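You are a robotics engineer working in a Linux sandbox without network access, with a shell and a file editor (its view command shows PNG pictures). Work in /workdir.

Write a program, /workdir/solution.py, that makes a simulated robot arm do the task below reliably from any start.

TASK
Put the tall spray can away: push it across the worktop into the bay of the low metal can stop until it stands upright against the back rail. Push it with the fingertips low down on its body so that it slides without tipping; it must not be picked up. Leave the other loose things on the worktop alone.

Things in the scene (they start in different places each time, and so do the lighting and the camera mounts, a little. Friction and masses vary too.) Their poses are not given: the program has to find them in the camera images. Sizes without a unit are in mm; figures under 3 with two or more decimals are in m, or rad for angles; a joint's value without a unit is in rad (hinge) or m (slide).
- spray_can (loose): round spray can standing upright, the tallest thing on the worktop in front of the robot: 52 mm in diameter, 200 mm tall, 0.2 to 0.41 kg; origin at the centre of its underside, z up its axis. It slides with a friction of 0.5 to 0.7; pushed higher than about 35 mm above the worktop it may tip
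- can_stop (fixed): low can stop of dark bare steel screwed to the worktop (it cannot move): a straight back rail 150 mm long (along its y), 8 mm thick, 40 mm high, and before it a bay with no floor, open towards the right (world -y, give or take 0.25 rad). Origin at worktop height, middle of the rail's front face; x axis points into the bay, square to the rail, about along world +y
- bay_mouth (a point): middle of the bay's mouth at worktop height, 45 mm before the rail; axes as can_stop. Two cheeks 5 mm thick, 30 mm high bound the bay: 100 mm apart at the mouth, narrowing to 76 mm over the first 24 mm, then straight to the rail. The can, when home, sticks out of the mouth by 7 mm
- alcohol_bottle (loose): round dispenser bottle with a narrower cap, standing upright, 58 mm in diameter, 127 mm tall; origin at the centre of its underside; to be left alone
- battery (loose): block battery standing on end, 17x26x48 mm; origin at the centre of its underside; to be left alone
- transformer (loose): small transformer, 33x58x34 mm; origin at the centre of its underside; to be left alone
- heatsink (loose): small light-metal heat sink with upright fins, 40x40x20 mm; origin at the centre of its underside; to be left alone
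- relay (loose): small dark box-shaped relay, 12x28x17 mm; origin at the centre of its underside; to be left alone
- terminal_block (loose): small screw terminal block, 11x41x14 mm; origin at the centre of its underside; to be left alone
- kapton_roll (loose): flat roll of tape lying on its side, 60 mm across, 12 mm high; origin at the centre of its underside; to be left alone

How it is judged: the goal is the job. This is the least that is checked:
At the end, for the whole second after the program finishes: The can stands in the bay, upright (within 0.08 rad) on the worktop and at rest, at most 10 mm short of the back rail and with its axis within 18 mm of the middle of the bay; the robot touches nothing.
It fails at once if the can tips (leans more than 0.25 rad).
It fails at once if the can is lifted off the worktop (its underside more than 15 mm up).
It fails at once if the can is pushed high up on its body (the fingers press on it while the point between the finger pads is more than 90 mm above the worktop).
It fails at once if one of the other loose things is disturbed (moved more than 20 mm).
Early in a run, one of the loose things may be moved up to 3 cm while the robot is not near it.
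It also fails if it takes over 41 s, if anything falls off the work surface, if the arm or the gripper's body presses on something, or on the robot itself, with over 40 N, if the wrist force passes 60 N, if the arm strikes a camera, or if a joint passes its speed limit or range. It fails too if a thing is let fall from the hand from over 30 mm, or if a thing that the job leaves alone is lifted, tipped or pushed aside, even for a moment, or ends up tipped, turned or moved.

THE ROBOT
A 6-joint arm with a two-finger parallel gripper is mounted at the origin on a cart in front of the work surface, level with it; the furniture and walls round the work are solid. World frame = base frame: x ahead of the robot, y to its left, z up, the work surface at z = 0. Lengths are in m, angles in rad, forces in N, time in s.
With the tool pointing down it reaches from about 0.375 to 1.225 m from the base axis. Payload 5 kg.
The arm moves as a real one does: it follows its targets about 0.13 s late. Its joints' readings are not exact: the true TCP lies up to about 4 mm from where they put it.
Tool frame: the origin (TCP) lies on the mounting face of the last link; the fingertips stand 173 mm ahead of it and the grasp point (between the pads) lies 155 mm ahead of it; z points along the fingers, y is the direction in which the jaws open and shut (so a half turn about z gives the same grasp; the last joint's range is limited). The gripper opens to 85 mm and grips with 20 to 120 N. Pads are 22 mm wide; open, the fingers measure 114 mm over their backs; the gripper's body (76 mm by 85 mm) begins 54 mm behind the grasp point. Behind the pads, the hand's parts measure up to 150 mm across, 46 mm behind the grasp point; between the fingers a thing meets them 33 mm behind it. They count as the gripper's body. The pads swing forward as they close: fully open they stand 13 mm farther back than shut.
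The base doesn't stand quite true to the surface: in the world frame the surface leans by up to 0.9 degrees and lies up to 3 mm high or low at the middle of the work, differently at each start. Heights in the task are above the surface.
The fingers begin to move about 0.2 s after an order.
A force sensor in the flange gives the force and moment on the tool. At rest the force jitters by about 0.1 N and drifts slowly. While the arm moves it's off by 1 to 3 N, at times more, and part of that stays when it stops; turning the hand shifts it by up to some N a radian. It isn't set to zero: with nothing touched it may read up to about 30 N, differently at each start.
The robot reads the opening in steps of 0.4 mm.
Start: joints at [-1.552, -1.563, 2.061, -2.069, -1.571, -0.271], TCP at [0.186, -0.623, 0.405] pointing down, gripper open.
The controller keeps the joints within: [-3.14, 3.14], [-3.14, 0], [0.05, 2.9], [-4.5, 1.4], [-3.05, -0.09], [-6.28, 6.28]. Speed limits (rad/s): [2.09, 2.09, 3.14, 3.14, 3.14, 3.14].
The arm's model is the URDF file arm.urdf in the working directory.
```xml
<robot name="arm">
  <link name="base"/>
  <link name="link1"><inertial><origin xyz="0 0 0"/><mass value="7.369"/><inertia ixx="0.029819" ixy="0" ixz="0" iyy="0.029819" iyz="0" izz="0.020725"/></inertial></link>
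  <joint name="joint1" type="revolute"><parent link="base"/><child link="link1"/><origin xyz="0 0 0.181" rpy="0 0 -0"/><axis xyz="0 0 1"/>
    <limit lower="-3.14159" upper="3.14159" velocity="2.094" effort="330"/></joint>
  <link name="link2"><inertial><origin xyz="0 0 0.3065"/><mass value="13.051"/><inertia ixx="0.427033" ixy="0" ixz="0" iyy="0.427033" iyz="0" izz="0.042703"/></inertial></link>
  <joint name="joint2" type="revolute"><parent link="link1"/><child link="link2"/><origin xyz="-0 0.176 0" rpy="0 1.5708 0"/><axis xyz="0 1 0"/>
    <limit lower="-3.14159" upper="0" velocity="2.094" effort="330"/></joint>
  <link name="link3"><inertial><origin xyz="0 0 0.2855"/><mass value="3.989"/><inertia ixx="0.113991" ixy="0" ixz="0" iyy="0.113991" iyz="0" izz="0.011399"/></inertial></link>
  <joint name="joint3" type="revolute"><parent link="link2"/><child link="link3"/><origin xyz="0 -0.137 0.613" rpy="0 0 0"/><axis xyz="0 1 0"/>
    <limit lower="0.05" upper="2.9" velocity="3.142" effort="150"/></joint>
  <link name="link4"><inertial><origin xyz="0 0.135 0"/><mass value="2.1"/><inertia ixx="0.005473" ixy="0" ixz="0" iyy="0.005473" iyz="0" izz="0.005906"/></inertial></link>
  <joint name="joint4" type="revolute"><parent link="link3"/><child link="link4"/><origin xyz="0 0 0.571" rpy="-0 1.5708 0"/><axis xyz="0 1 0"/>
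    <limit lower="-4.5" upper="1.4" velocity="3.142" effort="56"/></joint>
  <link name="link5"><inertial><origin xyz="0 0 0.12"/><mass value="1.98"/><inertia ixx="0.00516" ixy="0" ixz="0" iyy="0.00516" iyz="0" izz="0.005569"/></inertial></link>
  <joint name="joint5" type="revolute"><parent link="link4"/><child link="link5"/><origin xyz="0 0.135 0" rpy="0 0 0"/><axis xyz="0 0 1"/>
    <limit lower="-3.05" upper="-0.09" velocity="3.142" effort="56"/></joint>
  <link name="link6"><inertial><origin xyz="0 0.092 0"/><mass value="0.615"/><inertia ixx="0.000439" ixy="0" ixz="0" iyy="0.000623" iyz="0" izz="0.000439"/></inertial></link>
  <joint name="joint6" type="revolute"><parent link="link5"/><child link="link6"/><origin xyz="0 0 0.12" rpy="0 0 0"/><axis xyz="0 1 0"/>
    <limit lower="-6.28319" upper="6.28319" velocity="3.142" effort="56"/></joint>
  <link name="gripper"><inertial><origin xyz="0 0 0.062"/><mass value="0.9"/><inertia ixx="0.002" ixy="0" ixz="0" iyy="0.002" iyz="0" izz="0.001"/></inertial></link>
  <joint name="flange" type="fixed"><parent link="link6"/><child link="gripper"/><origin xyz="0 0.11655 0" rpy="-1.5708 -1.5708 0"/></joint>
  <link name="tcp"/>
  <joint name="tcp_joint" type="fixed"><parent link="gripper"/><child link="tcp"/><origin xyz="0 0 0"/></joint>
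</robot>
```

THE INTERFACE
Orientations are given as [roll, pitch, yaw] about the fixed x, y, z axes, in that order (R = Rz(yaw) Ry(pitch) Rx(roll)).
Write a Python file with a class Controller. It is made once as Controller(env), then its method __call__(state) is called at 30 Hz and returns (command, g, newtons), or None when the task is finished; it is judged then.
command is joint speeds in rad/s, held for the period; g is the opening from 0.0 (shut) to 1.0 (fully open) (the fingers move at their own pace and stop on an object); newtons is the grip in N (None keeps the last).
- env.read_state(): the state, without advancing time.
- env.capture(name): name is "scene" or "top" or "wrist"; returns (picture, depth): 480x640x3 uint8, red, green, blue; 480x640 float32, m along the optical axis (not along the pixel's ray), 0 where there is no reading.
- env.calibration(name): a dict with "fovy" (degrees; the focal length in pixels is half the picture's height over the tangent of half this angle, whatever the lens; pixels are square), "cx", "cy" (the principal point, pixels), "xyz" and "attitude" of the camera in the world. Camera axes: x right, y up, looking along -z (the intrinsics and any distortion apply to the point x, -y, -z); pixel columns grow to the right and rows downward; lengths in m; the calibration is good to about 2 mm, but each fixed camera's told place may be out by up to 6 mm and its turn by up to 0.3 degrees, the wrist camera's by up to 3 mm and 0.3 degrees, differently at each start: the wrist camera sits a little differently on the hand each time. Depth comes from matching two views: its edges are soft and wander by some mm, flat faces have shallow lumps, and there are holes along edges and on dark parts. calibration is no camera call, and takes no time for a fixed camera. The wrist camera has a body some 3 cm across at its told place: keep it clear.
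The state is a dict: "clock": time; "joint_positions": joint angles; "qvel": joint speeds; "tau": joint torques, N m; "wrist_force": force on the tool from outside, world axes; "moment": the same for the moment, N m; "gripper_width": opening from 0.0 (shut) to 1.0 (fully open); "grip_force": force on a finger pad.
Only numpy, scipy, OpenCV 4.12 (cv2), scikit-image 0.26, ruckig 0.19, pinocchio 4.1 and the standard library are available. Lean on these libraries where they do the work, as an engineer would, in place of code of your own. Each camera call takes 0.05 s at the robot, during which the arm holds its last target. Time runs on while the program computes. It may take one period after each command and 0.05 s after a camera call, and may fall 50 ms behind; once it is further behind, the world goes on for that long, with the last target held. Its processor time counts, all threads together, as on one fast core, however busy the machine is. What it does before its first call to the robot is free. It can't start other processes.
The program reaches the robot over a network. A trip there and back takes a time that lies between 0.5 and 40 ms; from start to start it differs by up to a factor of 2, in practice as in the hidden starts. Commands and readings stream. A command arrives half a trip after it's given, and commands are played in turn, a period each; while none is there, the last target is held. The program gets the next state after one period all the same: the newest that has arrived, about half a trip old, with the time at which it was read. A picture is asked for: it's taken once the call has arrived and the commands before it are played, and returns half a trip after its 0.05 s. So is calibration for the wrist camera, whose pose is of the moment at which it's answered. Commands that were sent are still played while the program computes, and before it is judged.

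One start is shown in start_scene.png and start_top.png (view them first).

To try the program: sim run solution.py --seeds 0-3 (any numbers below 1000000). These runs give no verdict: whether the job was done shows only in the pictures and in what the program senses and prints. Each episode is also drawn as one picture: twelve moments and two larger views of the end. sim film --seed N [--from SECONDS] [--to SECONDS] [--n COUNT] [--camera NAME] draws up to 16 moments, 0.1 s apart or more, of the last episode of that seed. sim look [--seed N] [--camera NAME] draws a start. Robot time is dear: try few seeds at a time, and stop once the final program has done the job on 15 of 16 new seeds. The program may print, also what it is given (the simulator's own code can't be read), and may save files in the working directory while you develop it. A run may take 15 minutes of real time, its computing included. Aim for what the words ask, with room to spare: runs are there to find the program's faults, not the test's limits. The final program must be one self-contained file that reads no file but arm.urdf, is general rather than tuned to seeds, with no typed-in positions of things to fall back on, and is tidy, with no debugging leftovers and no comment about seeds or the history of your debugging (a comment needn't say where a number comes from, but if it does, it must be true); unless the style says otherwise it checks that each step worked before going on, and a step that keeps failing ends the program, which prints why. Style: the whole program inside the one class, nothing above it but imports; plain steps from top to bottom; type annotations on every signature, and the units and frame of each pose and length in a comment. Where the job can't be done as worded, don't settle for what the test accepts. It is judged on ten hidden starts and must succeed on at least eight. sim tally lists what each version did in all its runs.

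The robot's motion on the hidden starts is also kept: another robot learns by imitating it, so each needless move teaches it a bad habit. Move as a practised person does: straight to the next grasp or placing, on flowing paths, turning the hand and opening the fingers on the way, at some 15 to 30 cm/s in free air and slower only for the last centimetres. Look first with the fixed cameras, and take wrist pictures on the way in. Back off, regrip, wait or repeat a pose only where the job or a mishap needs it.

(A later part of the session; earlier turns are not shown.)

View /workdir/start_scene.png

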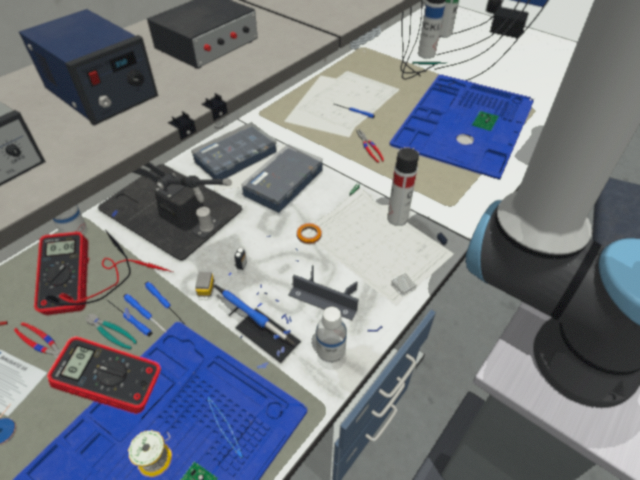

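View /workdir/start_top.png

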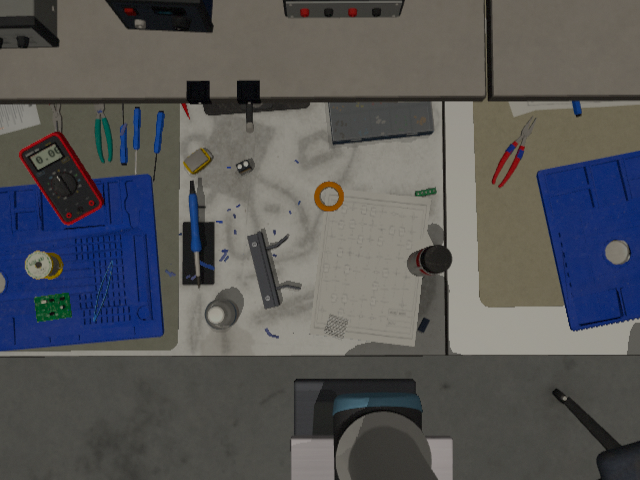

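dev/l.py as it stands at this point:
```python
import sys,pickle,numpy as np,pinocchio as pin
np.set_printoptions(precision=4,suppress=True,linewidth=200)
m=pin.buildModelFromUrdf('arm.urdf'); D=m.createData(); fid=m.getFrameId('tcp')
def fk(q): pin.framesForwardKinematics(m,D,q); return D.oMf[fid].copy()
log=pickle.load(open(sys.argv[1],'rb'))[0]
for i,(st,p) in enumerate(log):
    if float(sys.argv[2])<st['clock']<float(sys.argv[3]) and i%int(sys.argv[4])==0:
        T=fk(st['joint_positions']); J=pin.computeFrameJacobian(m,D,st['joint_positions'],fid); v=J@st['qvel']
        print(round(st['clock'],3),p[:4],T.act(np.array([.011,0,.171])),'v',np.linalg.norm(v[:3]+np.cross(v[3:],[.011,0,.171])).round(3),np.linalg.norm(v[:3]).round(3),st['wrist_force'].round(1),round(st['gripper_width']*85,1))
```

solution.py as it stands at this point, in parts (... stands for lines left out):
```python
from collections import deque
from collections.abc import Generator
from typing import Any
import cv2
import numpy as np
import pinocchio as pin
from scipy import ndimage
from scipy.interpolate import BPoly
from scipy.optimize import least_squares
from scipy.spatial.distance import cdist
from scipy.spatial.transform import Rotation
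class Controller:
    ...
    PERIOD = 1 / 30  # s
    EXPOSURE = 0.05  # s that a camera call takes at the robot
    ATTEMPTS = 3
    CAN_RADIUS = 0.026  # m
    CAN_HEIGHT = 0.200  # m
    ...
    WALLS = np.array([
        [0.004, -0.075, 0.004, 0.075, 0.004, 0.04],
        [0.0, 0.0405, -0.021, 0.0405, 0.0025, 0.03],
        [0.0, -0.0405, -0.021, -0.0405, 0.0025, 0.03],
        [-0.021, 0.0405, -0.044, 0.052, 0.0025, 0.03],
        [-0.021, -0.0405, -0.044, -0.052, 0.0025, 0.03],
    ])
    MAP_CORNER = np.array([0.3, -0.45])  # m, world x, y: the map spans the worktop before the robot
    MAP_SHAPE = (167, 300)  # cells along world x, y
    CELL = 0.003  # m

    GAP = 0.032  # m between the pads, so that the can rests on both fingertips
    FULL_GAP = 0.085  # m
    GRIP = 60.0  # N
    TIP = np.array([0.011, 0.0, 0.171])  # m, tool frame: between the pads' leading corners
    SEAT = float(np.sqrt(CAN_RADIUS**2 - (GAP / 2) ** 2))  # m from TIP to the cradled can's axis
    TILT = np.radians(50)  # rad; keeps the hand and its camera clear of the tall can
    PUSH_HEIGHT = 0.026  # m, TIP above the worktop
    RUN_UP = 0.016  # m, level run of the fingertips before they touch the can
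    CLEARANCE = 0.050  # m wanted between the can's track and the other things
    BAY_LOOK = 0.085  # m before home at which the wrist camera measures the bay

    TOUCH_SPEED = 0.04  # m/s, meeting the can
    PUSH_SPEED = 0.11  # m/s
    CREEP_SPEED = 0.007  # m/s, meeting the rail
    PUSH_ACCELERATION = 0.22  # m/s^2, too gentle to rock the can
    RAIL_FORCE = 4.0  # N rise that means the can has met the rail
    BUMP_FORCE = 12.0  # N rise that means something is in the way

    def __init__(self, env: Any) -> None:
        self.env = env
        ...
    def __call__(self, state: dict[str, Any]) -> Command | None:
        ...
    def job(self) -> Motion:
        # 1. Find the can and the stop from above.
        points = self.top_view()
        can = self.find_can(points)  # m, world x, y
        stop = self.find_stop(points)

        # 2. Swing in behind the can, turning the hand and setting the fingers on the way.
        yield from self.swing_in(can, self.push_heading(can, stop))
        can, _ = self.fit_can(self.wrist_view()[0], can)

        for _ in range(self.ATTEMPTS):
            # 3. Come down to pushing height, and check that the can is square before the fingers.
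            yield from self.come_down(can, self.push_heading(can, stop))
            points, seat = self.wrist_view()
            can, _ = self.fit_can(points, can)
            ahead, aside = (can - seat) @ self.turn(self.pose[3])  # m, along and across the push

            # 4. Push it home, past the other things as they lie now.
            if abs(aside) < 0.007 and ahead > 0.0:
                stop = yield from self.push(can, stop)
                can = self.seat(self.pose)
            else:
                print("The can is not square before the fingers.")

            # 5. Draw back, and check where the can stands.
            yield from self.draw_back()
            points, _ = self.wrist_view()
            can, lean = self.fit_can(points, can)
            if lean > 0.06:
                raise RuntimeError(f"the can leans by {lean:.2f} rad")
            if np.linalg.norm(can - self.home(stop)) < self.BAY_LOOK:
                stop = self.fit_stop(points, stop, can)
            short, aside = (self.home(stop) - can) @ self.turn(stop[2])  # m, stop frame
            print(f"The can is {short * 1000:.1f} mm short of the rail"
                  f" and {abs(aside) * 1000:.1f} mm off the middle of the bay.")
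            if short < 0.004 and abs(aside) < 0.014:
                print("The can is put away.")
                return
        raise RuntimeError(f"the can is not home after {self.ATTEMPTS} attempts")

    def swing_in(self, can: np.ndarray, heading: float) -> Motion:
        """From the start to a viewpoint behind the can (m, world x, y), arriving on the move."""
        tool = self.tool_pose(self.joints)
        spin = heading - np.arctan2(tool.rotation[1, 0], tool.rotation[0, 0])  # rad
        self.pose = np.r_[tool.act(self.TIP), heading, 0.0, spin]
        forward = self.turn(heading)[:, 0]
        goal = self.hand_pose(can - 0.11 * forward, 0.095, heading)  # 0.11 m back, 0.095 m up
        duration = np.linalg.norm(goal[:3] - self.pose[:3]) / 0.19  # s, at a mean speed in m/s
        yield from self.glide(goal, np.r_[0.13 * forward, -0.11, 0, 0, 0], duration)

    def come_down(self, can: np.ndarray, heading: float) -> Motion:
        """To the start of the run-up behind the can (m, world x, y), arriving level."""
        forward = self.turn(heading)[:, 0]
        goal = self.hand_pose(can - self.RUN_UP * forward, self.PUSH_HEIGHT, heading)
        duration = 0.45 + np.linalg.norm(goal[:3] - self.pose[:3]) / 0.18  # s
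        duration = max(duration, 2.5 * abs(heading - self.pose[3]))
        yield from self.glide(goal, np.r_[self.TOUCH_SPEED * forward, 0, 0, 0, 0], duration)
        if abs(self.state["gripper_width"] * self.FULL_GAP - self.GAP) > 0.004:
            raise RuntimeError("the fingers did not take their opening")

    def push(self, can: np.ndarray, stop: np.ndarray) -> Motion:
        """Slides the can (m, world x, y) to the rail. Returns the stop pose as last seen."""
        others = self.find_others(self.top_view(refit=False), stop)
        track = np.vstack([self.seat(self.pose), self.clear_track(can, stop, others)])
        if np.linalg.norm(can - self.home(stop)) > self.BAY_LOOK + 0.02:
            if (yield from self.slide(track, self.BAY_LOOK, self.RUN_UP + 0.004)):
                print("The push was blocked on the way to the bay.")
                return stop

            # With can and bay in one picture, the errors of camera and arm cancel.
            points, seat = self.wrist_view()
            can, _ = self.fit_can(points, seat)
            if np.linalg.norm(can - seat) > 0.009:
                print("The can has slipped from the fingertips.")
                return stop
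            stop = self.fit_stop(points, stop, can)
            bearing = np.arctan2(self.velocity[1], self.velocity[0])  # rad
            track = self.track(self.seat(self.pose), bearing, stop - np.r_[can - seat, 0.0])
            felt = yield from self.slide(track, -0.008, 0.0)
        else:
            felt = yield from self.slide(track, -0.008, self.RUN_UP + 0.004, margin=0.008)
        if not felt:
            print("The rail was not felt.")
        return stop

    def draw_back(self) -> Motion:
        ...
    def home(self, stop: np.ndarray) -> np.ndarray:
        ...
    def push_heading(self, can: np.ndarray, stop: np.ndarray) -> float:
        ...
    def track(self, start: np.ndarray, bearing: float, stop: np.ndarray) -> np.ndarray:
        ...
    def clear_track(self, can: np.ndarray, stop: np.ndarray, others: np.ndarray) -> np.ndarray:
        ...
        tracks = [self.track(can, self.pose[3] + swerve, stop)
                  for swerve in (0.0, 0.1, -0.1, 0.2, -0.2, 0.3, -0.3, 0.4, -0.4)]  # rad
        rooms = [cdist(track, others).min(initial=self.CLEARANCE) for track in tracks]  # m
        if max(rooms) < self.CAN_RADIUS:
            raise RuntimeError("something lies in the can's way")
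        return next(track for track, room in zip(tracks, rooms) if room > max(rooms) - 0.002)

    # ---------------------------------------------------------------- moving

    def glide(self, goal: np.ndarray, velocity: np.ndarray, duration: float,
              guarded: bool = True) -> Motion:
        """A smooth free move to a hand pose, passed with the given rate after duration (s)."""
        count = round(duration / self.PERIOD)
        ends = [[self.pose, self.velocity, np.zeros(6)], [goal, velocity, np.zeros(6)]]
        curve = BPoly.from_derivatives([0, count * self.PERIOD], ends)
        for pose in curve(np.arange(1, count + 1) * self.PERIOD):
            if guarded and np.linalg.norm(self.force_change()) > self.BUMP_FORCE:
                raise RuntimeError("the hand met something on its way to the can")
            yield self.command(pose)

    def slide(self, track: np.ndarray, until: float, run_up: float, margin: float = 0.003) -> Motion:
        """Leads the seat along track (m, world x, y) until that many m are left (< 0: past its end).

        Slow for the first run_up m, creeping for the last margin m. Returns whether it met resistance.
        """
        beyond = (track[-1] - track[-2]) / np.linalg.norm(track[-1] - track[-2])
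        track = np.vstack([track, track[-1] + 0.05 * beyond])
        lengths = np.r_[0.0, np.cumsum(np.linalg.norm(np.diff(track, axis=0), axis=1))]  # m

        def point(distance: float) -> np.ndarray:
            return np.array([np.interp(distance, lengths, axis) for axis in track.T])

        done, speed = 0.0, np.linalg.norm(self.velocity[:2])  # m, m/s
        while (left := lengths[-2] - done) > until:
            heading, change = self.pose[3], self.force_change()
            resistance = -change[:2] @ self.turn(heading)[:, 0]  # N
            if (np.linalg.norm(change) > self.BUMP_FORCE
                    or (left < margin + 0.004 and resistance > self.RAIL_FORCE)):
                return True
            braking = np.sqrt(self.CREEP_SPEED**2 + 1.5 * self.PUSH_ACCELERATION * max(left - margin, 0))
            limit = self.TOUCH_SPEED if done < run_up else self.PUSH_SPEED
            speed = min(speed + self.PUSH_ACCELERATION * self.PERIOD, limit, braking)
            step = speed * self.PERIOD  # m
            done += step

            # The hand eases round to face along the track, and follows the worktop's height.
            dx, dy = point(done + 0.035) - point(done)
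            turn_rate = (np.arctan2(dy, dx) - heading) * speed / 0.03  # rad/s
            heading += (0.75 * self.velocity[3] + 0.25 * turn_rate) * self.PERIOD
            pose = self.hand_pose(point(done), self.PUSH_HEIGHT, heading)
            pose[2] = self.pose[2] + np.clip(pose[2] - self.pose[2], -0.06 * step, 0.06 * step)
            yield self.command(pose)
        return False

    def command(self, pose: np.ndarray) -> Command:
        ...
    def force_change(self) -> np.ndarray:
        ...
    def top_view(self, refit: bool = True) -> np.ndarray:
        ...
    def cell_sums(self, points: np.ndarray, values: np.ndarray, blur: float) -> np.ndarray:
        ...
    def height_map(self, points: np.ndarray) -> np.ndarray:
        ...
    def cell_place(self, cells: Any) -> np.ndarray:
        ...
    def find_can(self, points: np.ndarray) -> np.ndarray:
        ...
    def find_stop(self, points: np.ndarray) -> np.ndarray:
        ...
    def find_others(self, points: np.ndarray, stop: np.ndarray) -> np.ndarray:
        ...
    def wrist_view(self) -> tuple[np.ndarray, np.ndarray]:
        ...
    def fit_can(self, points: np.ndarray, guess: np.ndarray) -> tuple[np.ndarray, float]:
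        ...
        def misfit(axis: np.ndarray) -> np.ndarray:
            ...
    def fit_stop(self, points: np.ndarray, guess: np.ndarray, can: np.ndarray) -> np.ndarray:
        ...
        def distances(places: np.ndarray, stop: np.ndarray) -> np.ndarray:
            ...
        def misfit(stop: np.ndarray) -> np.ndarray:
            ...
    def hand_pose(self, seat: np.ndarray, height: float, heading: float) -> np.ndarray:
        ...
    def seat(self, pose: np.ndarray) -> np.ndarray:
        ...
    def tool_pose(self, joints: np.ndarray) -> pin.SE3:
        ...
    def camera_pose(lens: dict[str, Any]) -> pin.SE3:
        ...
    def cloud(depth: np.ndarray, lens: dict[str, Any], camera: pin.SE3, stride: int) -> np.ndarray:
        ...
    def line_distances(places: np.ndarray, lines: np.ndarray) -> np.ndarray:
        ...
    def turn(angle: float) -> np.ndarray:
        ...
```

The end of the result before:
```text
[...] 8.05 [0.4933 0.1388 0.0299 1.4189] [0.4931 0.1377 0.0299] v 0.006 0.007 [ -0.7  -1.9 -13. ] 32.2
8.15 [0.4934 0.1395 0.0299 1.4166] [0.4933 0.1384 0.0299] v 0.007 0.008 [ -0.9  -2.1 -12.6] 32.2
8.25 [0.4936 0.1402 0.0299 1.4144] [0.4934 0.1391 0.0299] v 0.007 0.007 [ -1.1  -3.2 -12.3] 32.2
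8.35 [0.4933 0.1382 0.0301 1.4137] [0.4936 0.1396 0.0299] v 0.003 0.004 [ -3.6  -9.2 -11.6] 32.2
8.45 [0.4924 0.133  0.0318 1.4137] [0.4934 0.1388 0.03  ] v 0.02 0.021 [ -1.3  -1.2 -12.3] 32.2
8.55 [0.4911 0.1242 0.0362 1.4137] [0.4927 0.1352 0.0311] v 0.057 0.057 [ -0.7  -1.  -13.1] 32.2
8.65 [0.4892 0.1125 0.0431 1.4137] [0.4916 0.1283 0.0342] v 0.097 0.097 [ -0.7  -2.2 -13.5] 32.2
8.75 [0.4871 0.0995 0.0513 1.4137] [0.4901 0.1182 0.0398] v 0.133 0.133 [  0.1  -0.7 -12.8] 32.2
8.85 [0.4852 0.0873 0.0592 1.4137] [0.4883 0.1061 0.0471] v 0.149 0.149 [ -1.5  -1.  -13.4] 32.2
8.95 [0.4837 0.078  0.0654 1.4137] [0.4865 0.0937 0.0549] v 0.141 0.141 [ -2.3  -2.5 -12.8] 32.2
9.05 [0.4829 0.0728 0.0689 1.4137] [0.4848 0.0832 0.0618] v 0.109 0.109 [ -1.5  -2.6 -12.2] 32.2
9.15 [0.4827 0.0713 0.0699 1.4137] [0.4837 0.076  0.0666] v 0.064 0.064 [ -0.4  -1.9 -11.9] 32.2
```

```bash
cd /workdir; sim film --seed 0 --from 3.0 --to 4.5 --n 16 --camera top;  sim film --seed 1 --from 2.0 --to 3.5 --n 16 --camera top
```

```text
picture: /workdir/pics/part_1_0.png
picture: /workdir/pics/part_2_1.png
```

View /workdir/pics/part_1_0.png

View /workdir/pics/part_2_1.png

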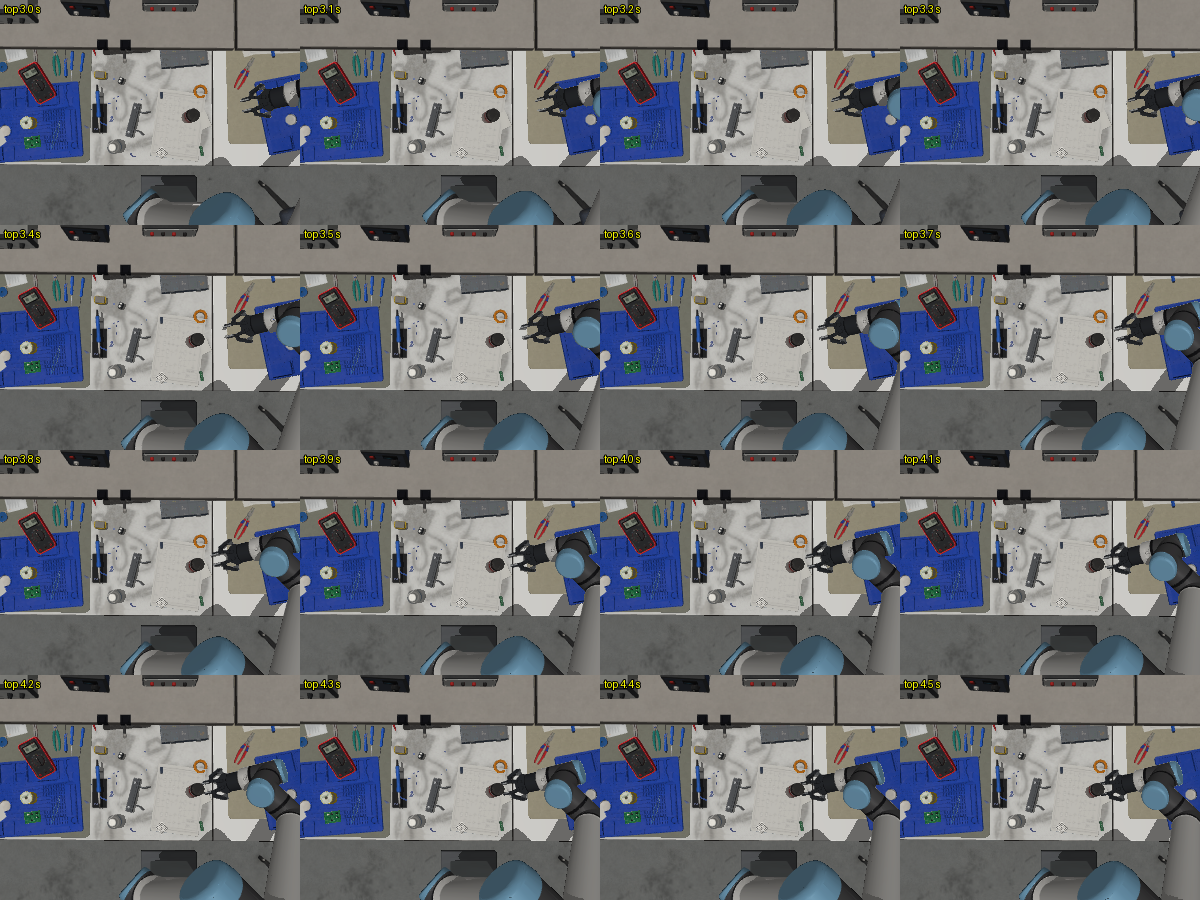

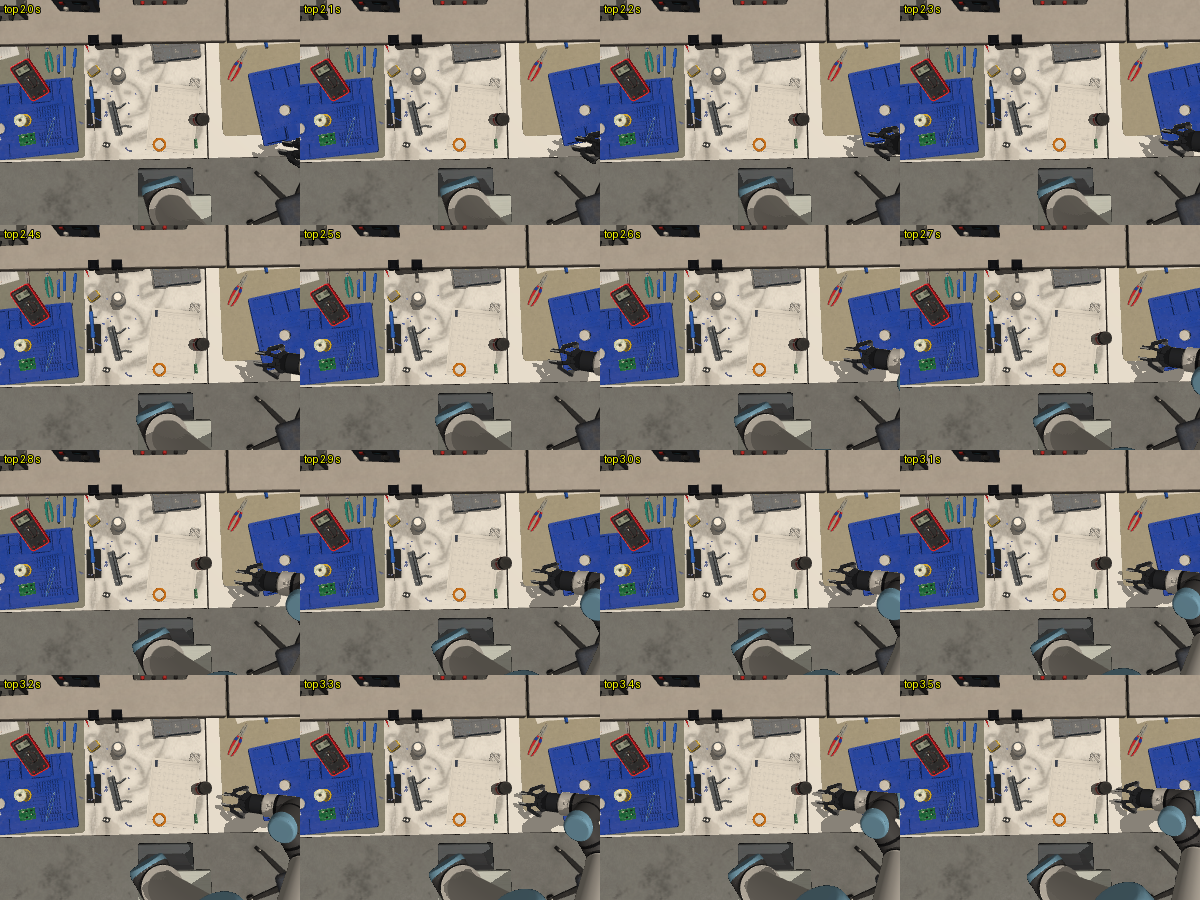

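```bash
cd /workdir; python - <<'E'
s=open('solution.py').read()
def rep(a,b):
    global s
    assert s.count(a)==1,a
    s=s.replace(a,b)
rep('''        goal = self.hand_pose(can - 0.11 * forward, 0.095, heading)  # 0.11 m back, 0.095 m up
        duration = np.linalg.norm(goal[:3] - self.pose[:3]) / 0.19  # s, at a mean speed in m/s
        yield from self.glide(goal, np.r_[0.13 * forward, -0.11, 0, 0, 0], duration)''',
'''        goal = self.hand_pose(can - self.VIEW_BACK * forward, self.VIEW_HEIGHT, heading)
        duration = np.linalg.norm(goal[:3] - self.pose[:3]) / self.MEAN_SPEED  # s
        yield from self.glide(goal, np.r_[0.10 * forward, -0.065, 0, 0, 0], duration)''')
rep('''0.45 + np.linalg.norm(goal[:3] - self.pose[:3]) / 0.18  # s''','''0.45 + np.linalg.norm(goal[:3] - self.pose[:3]) / self.MEAN_SPEED  # s''')
rep('''    SEAT = float(np.sqrt(CAN_RADIUS**2 - (GAP / 2) ** 2))  # m from TIP to the cradled can's axis
''','''    SEAT = 0.017  # m from TIP to the cradled can's axis, as the wrist camera measures it
''')
rep('''    RUN_UP = 0.016  # m, level run''','''    VIEW_BACK = 0.07  # m left to the can at the first wrist picture: room for it to have been moved
    VIEW_HEIGHT = 0.055  # m, TIP above the worktop at that picture
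    RUN_UP = 0.014  # m, level run''')
rep('''    TOUCH_SPEED =''','''    MEAN_SPEED = 0.185  # m/s, in free air
    TOUCH_SPEED =''')
rep('CREEP_SPEED = 0.007','CREEP_SPEED = 0.009')
rep('margin: float = 0.003','margin: float = 0.002')
rep('''            stop = self.fit_stop(points, stop, can)
            bearing = np.arctan2(self.velocity[1], self.velocity[0])  # rad
            track = self.track(self.seat(self.pose), bearing, stop - np.r_[can - seat, 0.0])
''','''            stop = self.fit_stop(points, stop, can)
            track = self.bend_track(track, self.home(stop) - (can - seat))
''')
rep('''    # ---------------------------------------------------------------- moving
''','''    def bend_track(self, track: np.ndarray, end: np.ndarray) -> np.ndarray:
        """The rest of track, from the seat on, eased over to a new end (all m, world x, y)."""
        seat = self.seat(self.pose)
        rest = np.vstack([seat, track[np.linalg.norm(track - seat, axis=1).argmin() + 1:]])
        shares = np.linspace(0, 1, len(rest))[:, None]
        return rest + shares**2 * (3 - 2 * shares) * (end - rest[-1])

    # ---------------------------------------------------------------- moving
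''')
open('solution.py','w').write(s)
E
cat solution.py dev/tail.py > dev/t.py; sim run dev/t.py --seeds 0,2-6
```

```text
seed 0: ran (10.31 s, 0.08 s of it while the program computed)
  peaks (forces smoothed over 0.04 s; joint_speed as a share of its limit): {'wrist_N': 7.23, 'joint_speed': 0.42}
  printed:
    top can [ 0.5269 -0.0375] 0.527_-0.037
    top stop [0.5115 0.1815 1.3008]
     view 3.6417 0.05 surf 0.0032 can [ 0.526  -0.0597] lean 0.016 vs seat [0.0608 0.0059]
     view 4.3917 0.05 surf 0.0034 can [ 0.5264 -0.0594] lean 0.014 vs seat [0.0184 0.    ]
       room 0.088 swerve 0.0
       slide False 6.2667 past end [-0.0799  0.0125] [-1.2 -0.3 -0.3] 1.682
     view 6.2667 0.05 surf 0.0033 can [0.5048 0.0607] lean 0.016 vs seat [-0.002  -0.0019]
       stop [0.5049 0.1763 1.3107] shift [-0.0066 -0.0052  0.0099]
       slide True 7.95 past end [ 0.0043 -0.0004] [-1.5 -4.4  0.1] 1.414
     view 8.85 0.05 surf 0.0031 can [0.4974 0.1527] lean 0.015 vs seat [ 0.0635 -0.0008]
       stop [0.5031 0.1777 1.3383] shift [-0.0017  0.0014  0.0276]
    The can is -0.4 mm short of the rail and 0.2 mm off the middle of the bay.
    The can is put away.
seed 2: ran (9.94 s, 0.08 s of it while the program computed)
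  peaks (forces smoothed over 0.04 s; joint_speed as a share of its limit): {'wrist_N': 6.21, 'joint_speed': 0.45}
  printed:
    top can [ 0.5017 -0.0557] 0.502_-0.056
    top stop [0.4875 0.1875 1.3308]
     view 3.475 0.05 surf -0.0018 can [ 0.5201 -0.052 ] lean 0.016 vs seat [ 0.082  -0.0192]
     view 4.3583 0.05 surf -0.0016 can [ 0.5205 -0.0517] lean 0.017 vs seat [ 0.019  -0.0014]
       room 0.084 swerve 0.0
       slide False 6.2333 past end [-0.0806  0.0143] [ 0.1 -0.1 -0.2] 1.767
     view 6.2333 0.05 surf -0.0019 can [0.4869 0.0664] lean 0.029 vs seat [-0.0013 -0.0009]
       stop [0.483  0.1814 1.3704] shift [-0.0045 -0.0061  0.0396]
       slide True 7.5833 past end [ 0.0014 -0.0001] [-0.8 -3.9 -2. ] 1.437
     view 8.4833 0.05 surf -0.0023 can [0.4773 0.155 ] lean 0.019 vs seat [ 0.0646 -0.0005]
       stop [0.4815 0.1807 1.3698] shift [-0.0015 -0.0007 -0.0006]
    The can is -0.0 mm short of the rail and 1.1 mm off the middle of the bay.
    The can is put away.
seed 3: ran (10.1 s, 0.08 s of it while the program computed)
  peaks (forces smoothed over 0.04 s; joint_speed as a share of its limit): {'wrist_N': 8.55, 'joint_speed': 0.49}
  printed:
    top can [ 0.4562 -0.0948] 0.456_-0.095
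    top stop [0.4695 0.1755 1.6008]
     view 3.1 0.058 surf -0.0026 can [ 0.4833 -0.103 ] lean 0.013 vs seat [ 0.0758 -0.028 ]
     view 3.9583 0.05 surf -0.0018 can [ 0.4844 -0.1029] lean 0.016 vs seat [ 0.0188 -0.0026]
       room 0.078 swerve 0.0
       slide False 6.125 past end [-0.0822  0.0009] [ 0.  -0.8 -0.4] 1.627
     view 6.125 0.05 surf -0.0012 can [0.4755 0.0536] lean 0.014 vs seat [-0.0006 -0.0006]
       stop [0.4709 0.1755 1.5984] shift [ 0.0014 -0.     -0.0024]
       slide True 7.7417 past end [0.0034 0.    ] [-0.5 -6.7  0.7] 1.6
     view 8.6417 0.058 surf -0.0011 can [0.4716 0.1506] lean 0.018 vs seat [ 0.0652 -0.0003]
       stop [0.4703 0.1764 1.6181] shift [-0.0006  0.0009  0.0197]
    The can is -0.2 mm short of the rail and 0.0 mm off the middle of the bay.
    The can is put away.
seed 4: ran (10.8 s, 0.08 s of it while the program computed)
  peaks (forces smoothed over 0.04 s; joint_speed as a share of its limit): {'wrist_N': 7.17, 'joint_speed': 0.47}
  printed:
    top can [ 0.4928 -0.0935] 0.493_-0.094
    top stop [0.5175 0.2025 1.3608]
     view 3.2333 0.058 surf 0.0023 can [ 0.5228 -0.1053] lean 0.018 vs seat [ 0.0703 -0.0305]
     view 4.0917 0.05 surf 0.0032 can [ 0.5229 -0.1063] lean 0.017 vs seat [ 0.0174 -0.0016]
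       room 0.077 swerve 0.0
       slide False 6.525 past end [-0.0831  0.0081] [0.6 0.2 0. ] 1.586
     view 6.525 0.05 surf 0.003 can [0.506  0.0831] lean 0.017 vs seat [ 0.0024 -0.0005]
       stop [0.5233 0.1971 1.295 ] shift [ 0.0058 -0.0054 -0.0658]
       slide True 8.4417 past end [ 0.0066 -0.    ] [-1.3 -4.1 -0.1] 1.361
     view 9.3417 0.05 surf 0.0025 can [0.5176 0.1765] lean 0.019 vs seat [ 0.0683 -0.0001]
       stop [0.5222 0.2019 1.3666] shift [-0.0011  0.0048  0.0717]
    The can is -0.2 mm short of the rail and 0.7 mm off the middle of the bay.
    The can is put away.
seed 5: ran (10.51 s, 0.06 s of it while the program computed)
  peaks (forces smoothed over 0.04 s; joint_speed as a share of its limit): {'wrist_N': 6.91, 'joint_speed': 0.49}
  printed:
    top can [ 0.4559 -0.0936] 0.456_-0.094
    top stop [0.5115 0.2265 1.4508]
     view 3.075 0.058 surf -0.0006 can [ 0.461  -0.0969] lean 0.011 vs seat [ 0.0794 -0.0057]
     view 3.9 0.05 surf 0.0002 can [ 0.4613 -0.0977] lean 0.015 vs seat [ 0.0184 -0.0008]
       room 0.086 swerve 0.0
       slide False 6.5 past end [-0.083  -0.0011] [ 1.3 -0.4 -0.3] 1.42
     view 6.5 0.05 surf 0.0 can [0.4967 0.1076] lean 0.021 vs seat [ 0.0025 -0.0012]
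       stop [0.5156 0.2231 1.4373] shift [ 0.0041 -0.0034 -0.0135]
       slide True 8.15 past end [0.004  0.0001] [-0.6 -4.7  0.3] 1.426
     view 9.05 0.05 surf 0.0001 can [0.5122 0.1993] lean 0.014 vs seat [ 0.0681 -0.0008]
       stop [0.5147 0.2247 1.4653] shift [-0.0009  0.0015  0.028 ]
    The can is -0.5 mm short of the rail and 0.2 mm off the middle of the bay.
    The can is put away.
seed 6: ran (10.69 s, 0.07 s of it while the program computed)
  peaks (forces smoothed over 0.04 s; joint_speed as a share of its limit): {'wrist_N': 8.57, 'joint_speed': 0.44}
  printed:
    top can [ 0.5321 -0.0756] 0.532_-0.076
    top stop [0.4995 0.1875 1.4808]
     view 3.4917 0.058 surf 0.0046 can [ 0.5603 -0.076 ] lean 0.011 vs seat [ 0.0744 -0.0277]
     view 4.35 0.05 surf 0.0052 can [ 0.5613 -0.0754] lean 0.014 vs seat [ 0.0187 -0.0027]
       room 0.071 swerve 0.0
       slide False 6.45 past end [-0.0831  0.0122] [-0.2 -0.4 -0.3] 1.831
     view 6.45 0.05 surf 0.0055 can [0.5122 0.0644] lean 0.015 vs seat [-0.0015 -0.0015]
       stop [0.5014 0.1807 1.4541] shift [ 0.0019 -0.0068 -0.0267]
       slide True 8.3333 past end [ 0.0061 -0.0003] [-1.4 -6.   1.3] 1.536
     view 9.2333 0.058 surf 0.0052 can [0.498  0.1583] lean 0.015 vs seat [ 0.0643 -0.0008]
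       stop [0.4986 0.1842 1.5142] shift [-0.0028  0.0035  0.0601]
    The can is -0.0 mm short of the rail and 0.8 mm off the middle of the bay.
    The can is put away.
seed 0 drawn, picture: /workdir/pics/film_18_0.png
seed 2 drawn, picture: /workdir/pics/film_18_2.png
seed 3 drawn, picture: /workdir/pics/film_18_3.png
seed 4 drawn, picture: /workdir/pics/film_18_4.png
seed 5 drawn, picture: /workdir/pics/film_18_5.png
seed 6 drawn, picture: /workdir/pics/film_18_6.png
6 run
```

```bash
cd /workdir; cat > dev/rep.py <<'E'
import sys,glob,pickle,numpy as np,cv2,pinocchio as pin
sys.path[:0]=['.']
import solution
from scipy.optimize import least_squares
np.set_printoptions(precision=4,suppress=True,linewidth=200)
class Env:
    def __init__(s,f):
        s.log,s.pics,s.tl,s.wl,s.M=pickle.load(open(f,'rb')); s.i=0; s.after=False
    def read_state(s):
        r=s.pics[s.i][3 if s.after else 2]; s.after=False; return r
    def calibration(s,n): return s.tl if n=='top' else s.wl
    def capture(s,n): assert n==s.pics[s.i][0]; s.after=n=='wrist'; return s.pics[s.i][1]
def load(f):
    e=Env(f); c=solution.Controller(e); c.mount=pin.SE3(e.M); return e,c
if __name__=='__main__':
  ims=[];im2=[]
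  for f in sorted(glob.glob('data/r_*.pkl')):
    e,c=load(f); P=c.top_view(); stop=c.find_stop(P)
    w=[i for i,p in enumerate(e.pics) if p[0]=='wrist']
    e.i=w[-1]; P,seat=c.wrist_view(); can,_=c.fit_can(P,c.home(stop)); fin=c.fit_stop(P,stop,can)
    e.i=w[2]; P,seat=c.wrist_view(); can,_=c.fit_can(P,seat); mid=c.fit_stop(P,stop,can)
    print(f,'top yaw err',(stop[2]-fin[2]).round(3),'mid err',(c.home(mid)-c.home(fin))@c.turn(fin[2])*1000,(mid[2]-fin[2]).round(3))
    I=np.zeros((400,400,3),'u1'); L=(P[:,:2]-fin[:2])@c.turn(fin[2])
    px=lambda x,y:(int(200-y*2200),int(100-x*2200))
    for w_ in c.WALLS: cv2.line(I,px(*w_[:2]),px(*w_[2:4]),(60,60,60),int(w_[4]*4400))
    for (x,y),h in zip(L,P[:,2]):
        if .007<h<.045: cv2.circle(I,px(x,y),0,(0,255,0) if h<.026 else (0,0,255))
    ims.append(I); im2.append(cv2.resize(e.pics[e.i][1][0][...,::-1],(400,300)))
  ims=(ims+ims)[:8]; im2=(im2+im2)[:8]
  cv2.imwrite('dev/a.png',np.vstack([np.hstack(ims[:4]),np.hstack(im2[:4]),np.hstack(ims[4:]),np.hstack(im2[4:])]))
E
python dev/rep.py; python dev/l.py data/r_0.502_-0.056.pkl 4.3 8 2
```

View /workdir/dev/a.png

```text
data/r_0.456_-0.094.pkl top yaw err -0.015 mid err [-1.4108 -0.3695] -0.028
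data/r_0.456_-0.095.pkl top yaw err -0.017 mid err [-0.9095 -0.0794] -0.02
data/r_0.478_-0.089.pkl top yaw err -0.019 mid err [0.4682 0.7335] 0.003
data/r_0.493_-0.094.pkl top yaw err -0.006 mid err [-4.4011 -0.213 ] -0.072
data/r_0.502_-0.056.pkl top yaw err -0.039 mid err [ 0.9365 -1.4311] 0.001
data/r_0.527_-0.037.pkl top yaw err -0.038 mid err [-0.9174 -1.2638] -0.028
data/r_0.532_-0.076.pkl top yaw err -0.033 mid err [-3.3369 -1.4436] -0.06
4.325 [ 0.5297 -0.0815  0.023   1.8849] [ 0.5301 -0.088   0.0239] v 0.048 0.054 [-1.2 -1.8 -7.7] 32.2
4.5 [ 0.529  -0.0789  0.0231  1.8847] [ 0.5298 -0.0823  0.0231] v 0.013 0.013 [-2.3 -1.  -7. ] 32.2
4.567 [ 0.5282 -0.0764  0.0232  1.8844] [ 0.5296 -0.0811  0.0231] v 0.023 0.023 [-1.7 -1.8 -7.1] 32.2
4.633 [ 0.5275 -0.0738  0.0233  1.884 ] [ 0.5291 -0.0793  0.0231] v 0.033 0.033 [-2.1 -2.  -7. ] 32.2
4.7 [ 0.5267 -0.0713  0.0233  1.8838] [ 0.5284 -0.077   0.0232] v 0.037 0.037 [-2.1 -2.3 -6.8] 32.2
4.767 [ 0.526  -0.0687  0.0233  1.8837] [ 0.5277 -0.0745  0.0233] v 0.039 0.039 [-1.8 -1.5 -7.4] 32.2
4.833 [ 0.5252 -0.0662  0.0233  1.8838] [ 0.5269 -0.072   0.0233] v 0.04 0.04 [-1.6 -1.5 -7.2] 32.2
4.9 [ 0.5243 -0.0636  0.0234  1.884 ] [ 0.5262 -0.0695  0.0233] v 0.039 0.039 [-2.2 -2.  -7.5] 32.2
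4.967 [ 0.5233 -0.0604  0.0234  1.8842] [ 0.5254 -0.0669  0.0233] v 0.038 0.038 [-2.1 -3.5 -7.6] 32.2
5.033 [ 0.5219 -0.0562  0.0234  1.8845] [ 0.5246 -0.0643  0.0234] v 0.045 0.045 [-2.1 -2.4 -8.2] 32.2
5.1 [ 0.5202 -0.0511  0.0235  1.8846] [ 0.5236 -0.0611  0.0234] v 0.056 0.056 [-1.3 -3.5 -8. ] 32.2
5.167 [ 0.5183 -0.0451  0.0235  1.8844] [ 0.5222 -0.0571  0.0234] v 0.068 0.068 [-2.  -3.4 -7.7] 32.2
5.233 [ 0.516  -0.0383  0.0236  1.8836] [ 0.5207 -0.0522  0.0235] v 0.083 0.083 [-1.6 -2.8 -8. ] 32.2
5.3 [ 0.5137 -0.0313  0.0236  1.8821] [ 0.5188 -0.0465  0.0235] v 0.098 0.098 [-2.  -2.5 -8.1] 32.2
5.367 [ 0.5115 -0.0243  0.0237  1.8796] [ 0.5167 -0.0401  0.0236] v 0.106 0.106 [-2.2 -2.  -7.8] 32.2
5.433 [ 0.5092 -0.0174  0.0238  1.8763] [ 0.5145 -0.0333  0.0236] v 0.108 0.108 [-2.1 -2.1 -7.1] 32.2
5.5 [ 0.507  -0.0104  0.0238  1.872 ] [ 0.5122 -0.0264  0.0237] v 0.109 0.109 [-2.9 -2.7 -7.6] 32.2
5.567 [ 0.5048 -0.0034  0.0239  1.8668] [ 0.51   -0.0195  0.0238] v 0.109 0.11 [-2.4 -1.9 -7.1] 32.2
5.633 [0.5026 0.0036 0.024  1.8606] [ 0.5078 -0.0125  0.0238] v 0.109 0.11 [-2.2 -2.4 -7.1] 32.2
5.7 [0.5004 0.0106 0.024  1.8535] [ 0.5055 -0.0055  0.0239] v 0.109 0.11 [-1.4 -2.6 -7.1] 32.2
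5.767 [0.4984 0.0177 0.0241 1.8455] [0.5034 0.0015 0.024 ] v 0.11 0.111 [-1.7 -3.3 -6.6] 32.2
5.833 [0.4963 0.0247 0.0242 1.8365] [0.5012 0.0085 0.024 ] v 0.109 0.111 [-1.7 -2.2 -7.2] 32.2
5.9 [0.4943 0.0318 0.0242 1.8265] [0.4991 0.0156 0.0241] v 0.11 0.111 [-1.8 -3.  -7.1] 32.2
5.967 [0.4924 0.0388 0.0243 1.8155] [0.4971 0.0226 0.0241] v 0.11 0.112 [-2.6 -2.1 -7.3] 32.2
6.033 [0.4906 0.0459 0.0244 1.8034] [0.4951 0.0296 0.0242] v 0.11 0.113 [-2.7 -1.9 -6.5] 32.2
6.1 [0.4888 0.0531 0.0244 1.79  ] [0.4932 0.0367 0.0243] v 0.11 0.113 [-2.3 -2.3 -7.7] 32.2
6.167 [0.4871 0.0602 0.0245 1.7753] [0.4913 0.0438 0.0243] v 0.11 0.113 [-2.  -2.6 -7. ] 32.2
6.233 [0.4855 0.0674 0.0243 1.7609] [0.4895 0.0509 0.0244] v 0.109 0.114 [-1.9 -2.8 -7.4] 32.2
6.35 [0.484  0.0745 0.0243 1.7509] [0.4869 0.0612 0.0244] v 0.072 0.075 [-2.3 -1.9 -6.7] 32.2
6.417 [0.4825 0.0817 0.0244 1.7424] [0.4859 0.0665 0.0244] v 0.091 0.093 [-2.  -3.1 -6.7] 32.2
6.483 [0.4809 0.0889 0.0245 1.7322] [0.4845 0.0728 0.0244] v 0.103 0.105 [-1.7 -2.1 -7.3] 32.2
6.55 [0.4794 0.0961 0.0245 1.7176] [0.483  0.0797 0.0244] v 0.107 0.11 [-1.1 -2.6 -8.1] 32.2
6.617 [0.478  0.1033 0.0246 1.6957] [0.4816 0.0868 0.0244] v 0.109 0.113 [-2.2 -3.6 -7.5] 32.2
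6.683 [0.4767 0.1102 0.0247 1.6656] [0.4801 0.0939 0.0245] v 0.109 0.117 [-2.  -2.4 -7.7] 32.2
6.75 [0.4757 0.1164 0.0247 1.63  ] [0.4787 0.101  0.0245] v 0.108 0.122 [-0.7 -1.9 -7.2] 32.2
6.817 [0.4749 0.1218 0.0248 1.5927] [0.4774 0.1078 0.0245] v 0.101 0.123 [-0.4 -1.7 -6.4] 32.2
6.883 [0.4745 0.1266 0.0248 1.5574] [0.4763 0.1141 0.0246] v 0.091 0.121 [-1.4 -2.6 -5.6] 32.2
6.95 [0.4743 0.1306 0.0249 1.5263] [0.4755 0.1198 0.0246] v 0.081 0.114 [-2.  -2.1 -6.3] 32.2
7.017 [0.4743 0.1338 0.0249 1.5006] [0.4749 0.1247 0.0246] v 0.07 0.102 [-1.9 -2.2 -6.9] 32.2
7.083 [0.4744 0.1362 0.0249 1.4807] [0.4745 0.1289 0.0246] v 0.057 0.086 [-2.7 -1.8 -6.8] 32.2
7.15 [0.4744 0.1378 0.0249 1.4661] [0.4744 0.1324 0.0247] v 0.045 0.069 [-1.8 -1.9 -6.1] 32.2
7.217 [0.4744 0.1385 0.0249 1.4563] [0.4743 0.135  0.0248] v 0.034 0.053 [-2.6 -1.7 -6.7] 32.2
7.283 [0.4745 0.1391 0.025  1.4499] [0.4743 0.1369 0.0248] v 0.021 0.037 [-2.9 -2.3 -6.4] 32.2
7.35 [0.4745 0.1397 0.025  1.4455] [0.4744 0.138  0.0249] v 0.014 0.025 [-3.  -1.7 -7.3] 32.2
7.417 [0.4746 0.1403 0.025  1.4421] [0.4744 0.1388 0.0249] v 0.01 0.017 [-2.2 -2.2 -7.4] 32.2
7.483 [0.4747 0.1409 0.025  1.4395] [0.4745 0.1395 0.025 ] v 0.01 0.014 [-2.5 -2.  -7.4] 32.2
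7.55 [0.4748 0.1415 0.025  1.4372] [0.4746 0.1401 0.0249] v 0.008 0.011 [-3.1 -4.9 -7.4] 32.2
7.617 [0.4745 0.1393 0.0251 1.4372] [0.4747 0.1406 0.0249] v 0.005 0.008 [-3.8 -7.6 -9.9] 32.2
7.683 [0.4741 0.1362 0.026  1.4372] [0.4746 0.1404 0.0249] v 0.01 0.011 [-3.1 -5.  -9.8] 32.2
7.75 [0.4734 0.1315 0.028  1.4372] [0.4743 0.1391 0.0252] v 0.032 0.032 [-2.2 -0.8 -8.2] 32.2
7.817 [0.4726 0.1253 0.0313 1.4372] [0.474  0.1364 0.0261] v 0.057 0.057 [-2.5 -0.6 -7.4] 32.2
7.883 [0.4716 0.1177 0.0357 1.4372] [0.4734 0.1321 0.028 ] v 0.084 0.084 [-2.6 -1.5 -7.6] 32.2
7.95 [0.4704 0.1092 0.0408 1.4372] [0.4726 0.1263 0.0309] v 0.111 0.111 [-2.8 -0.9 -7.7] 32.2
```

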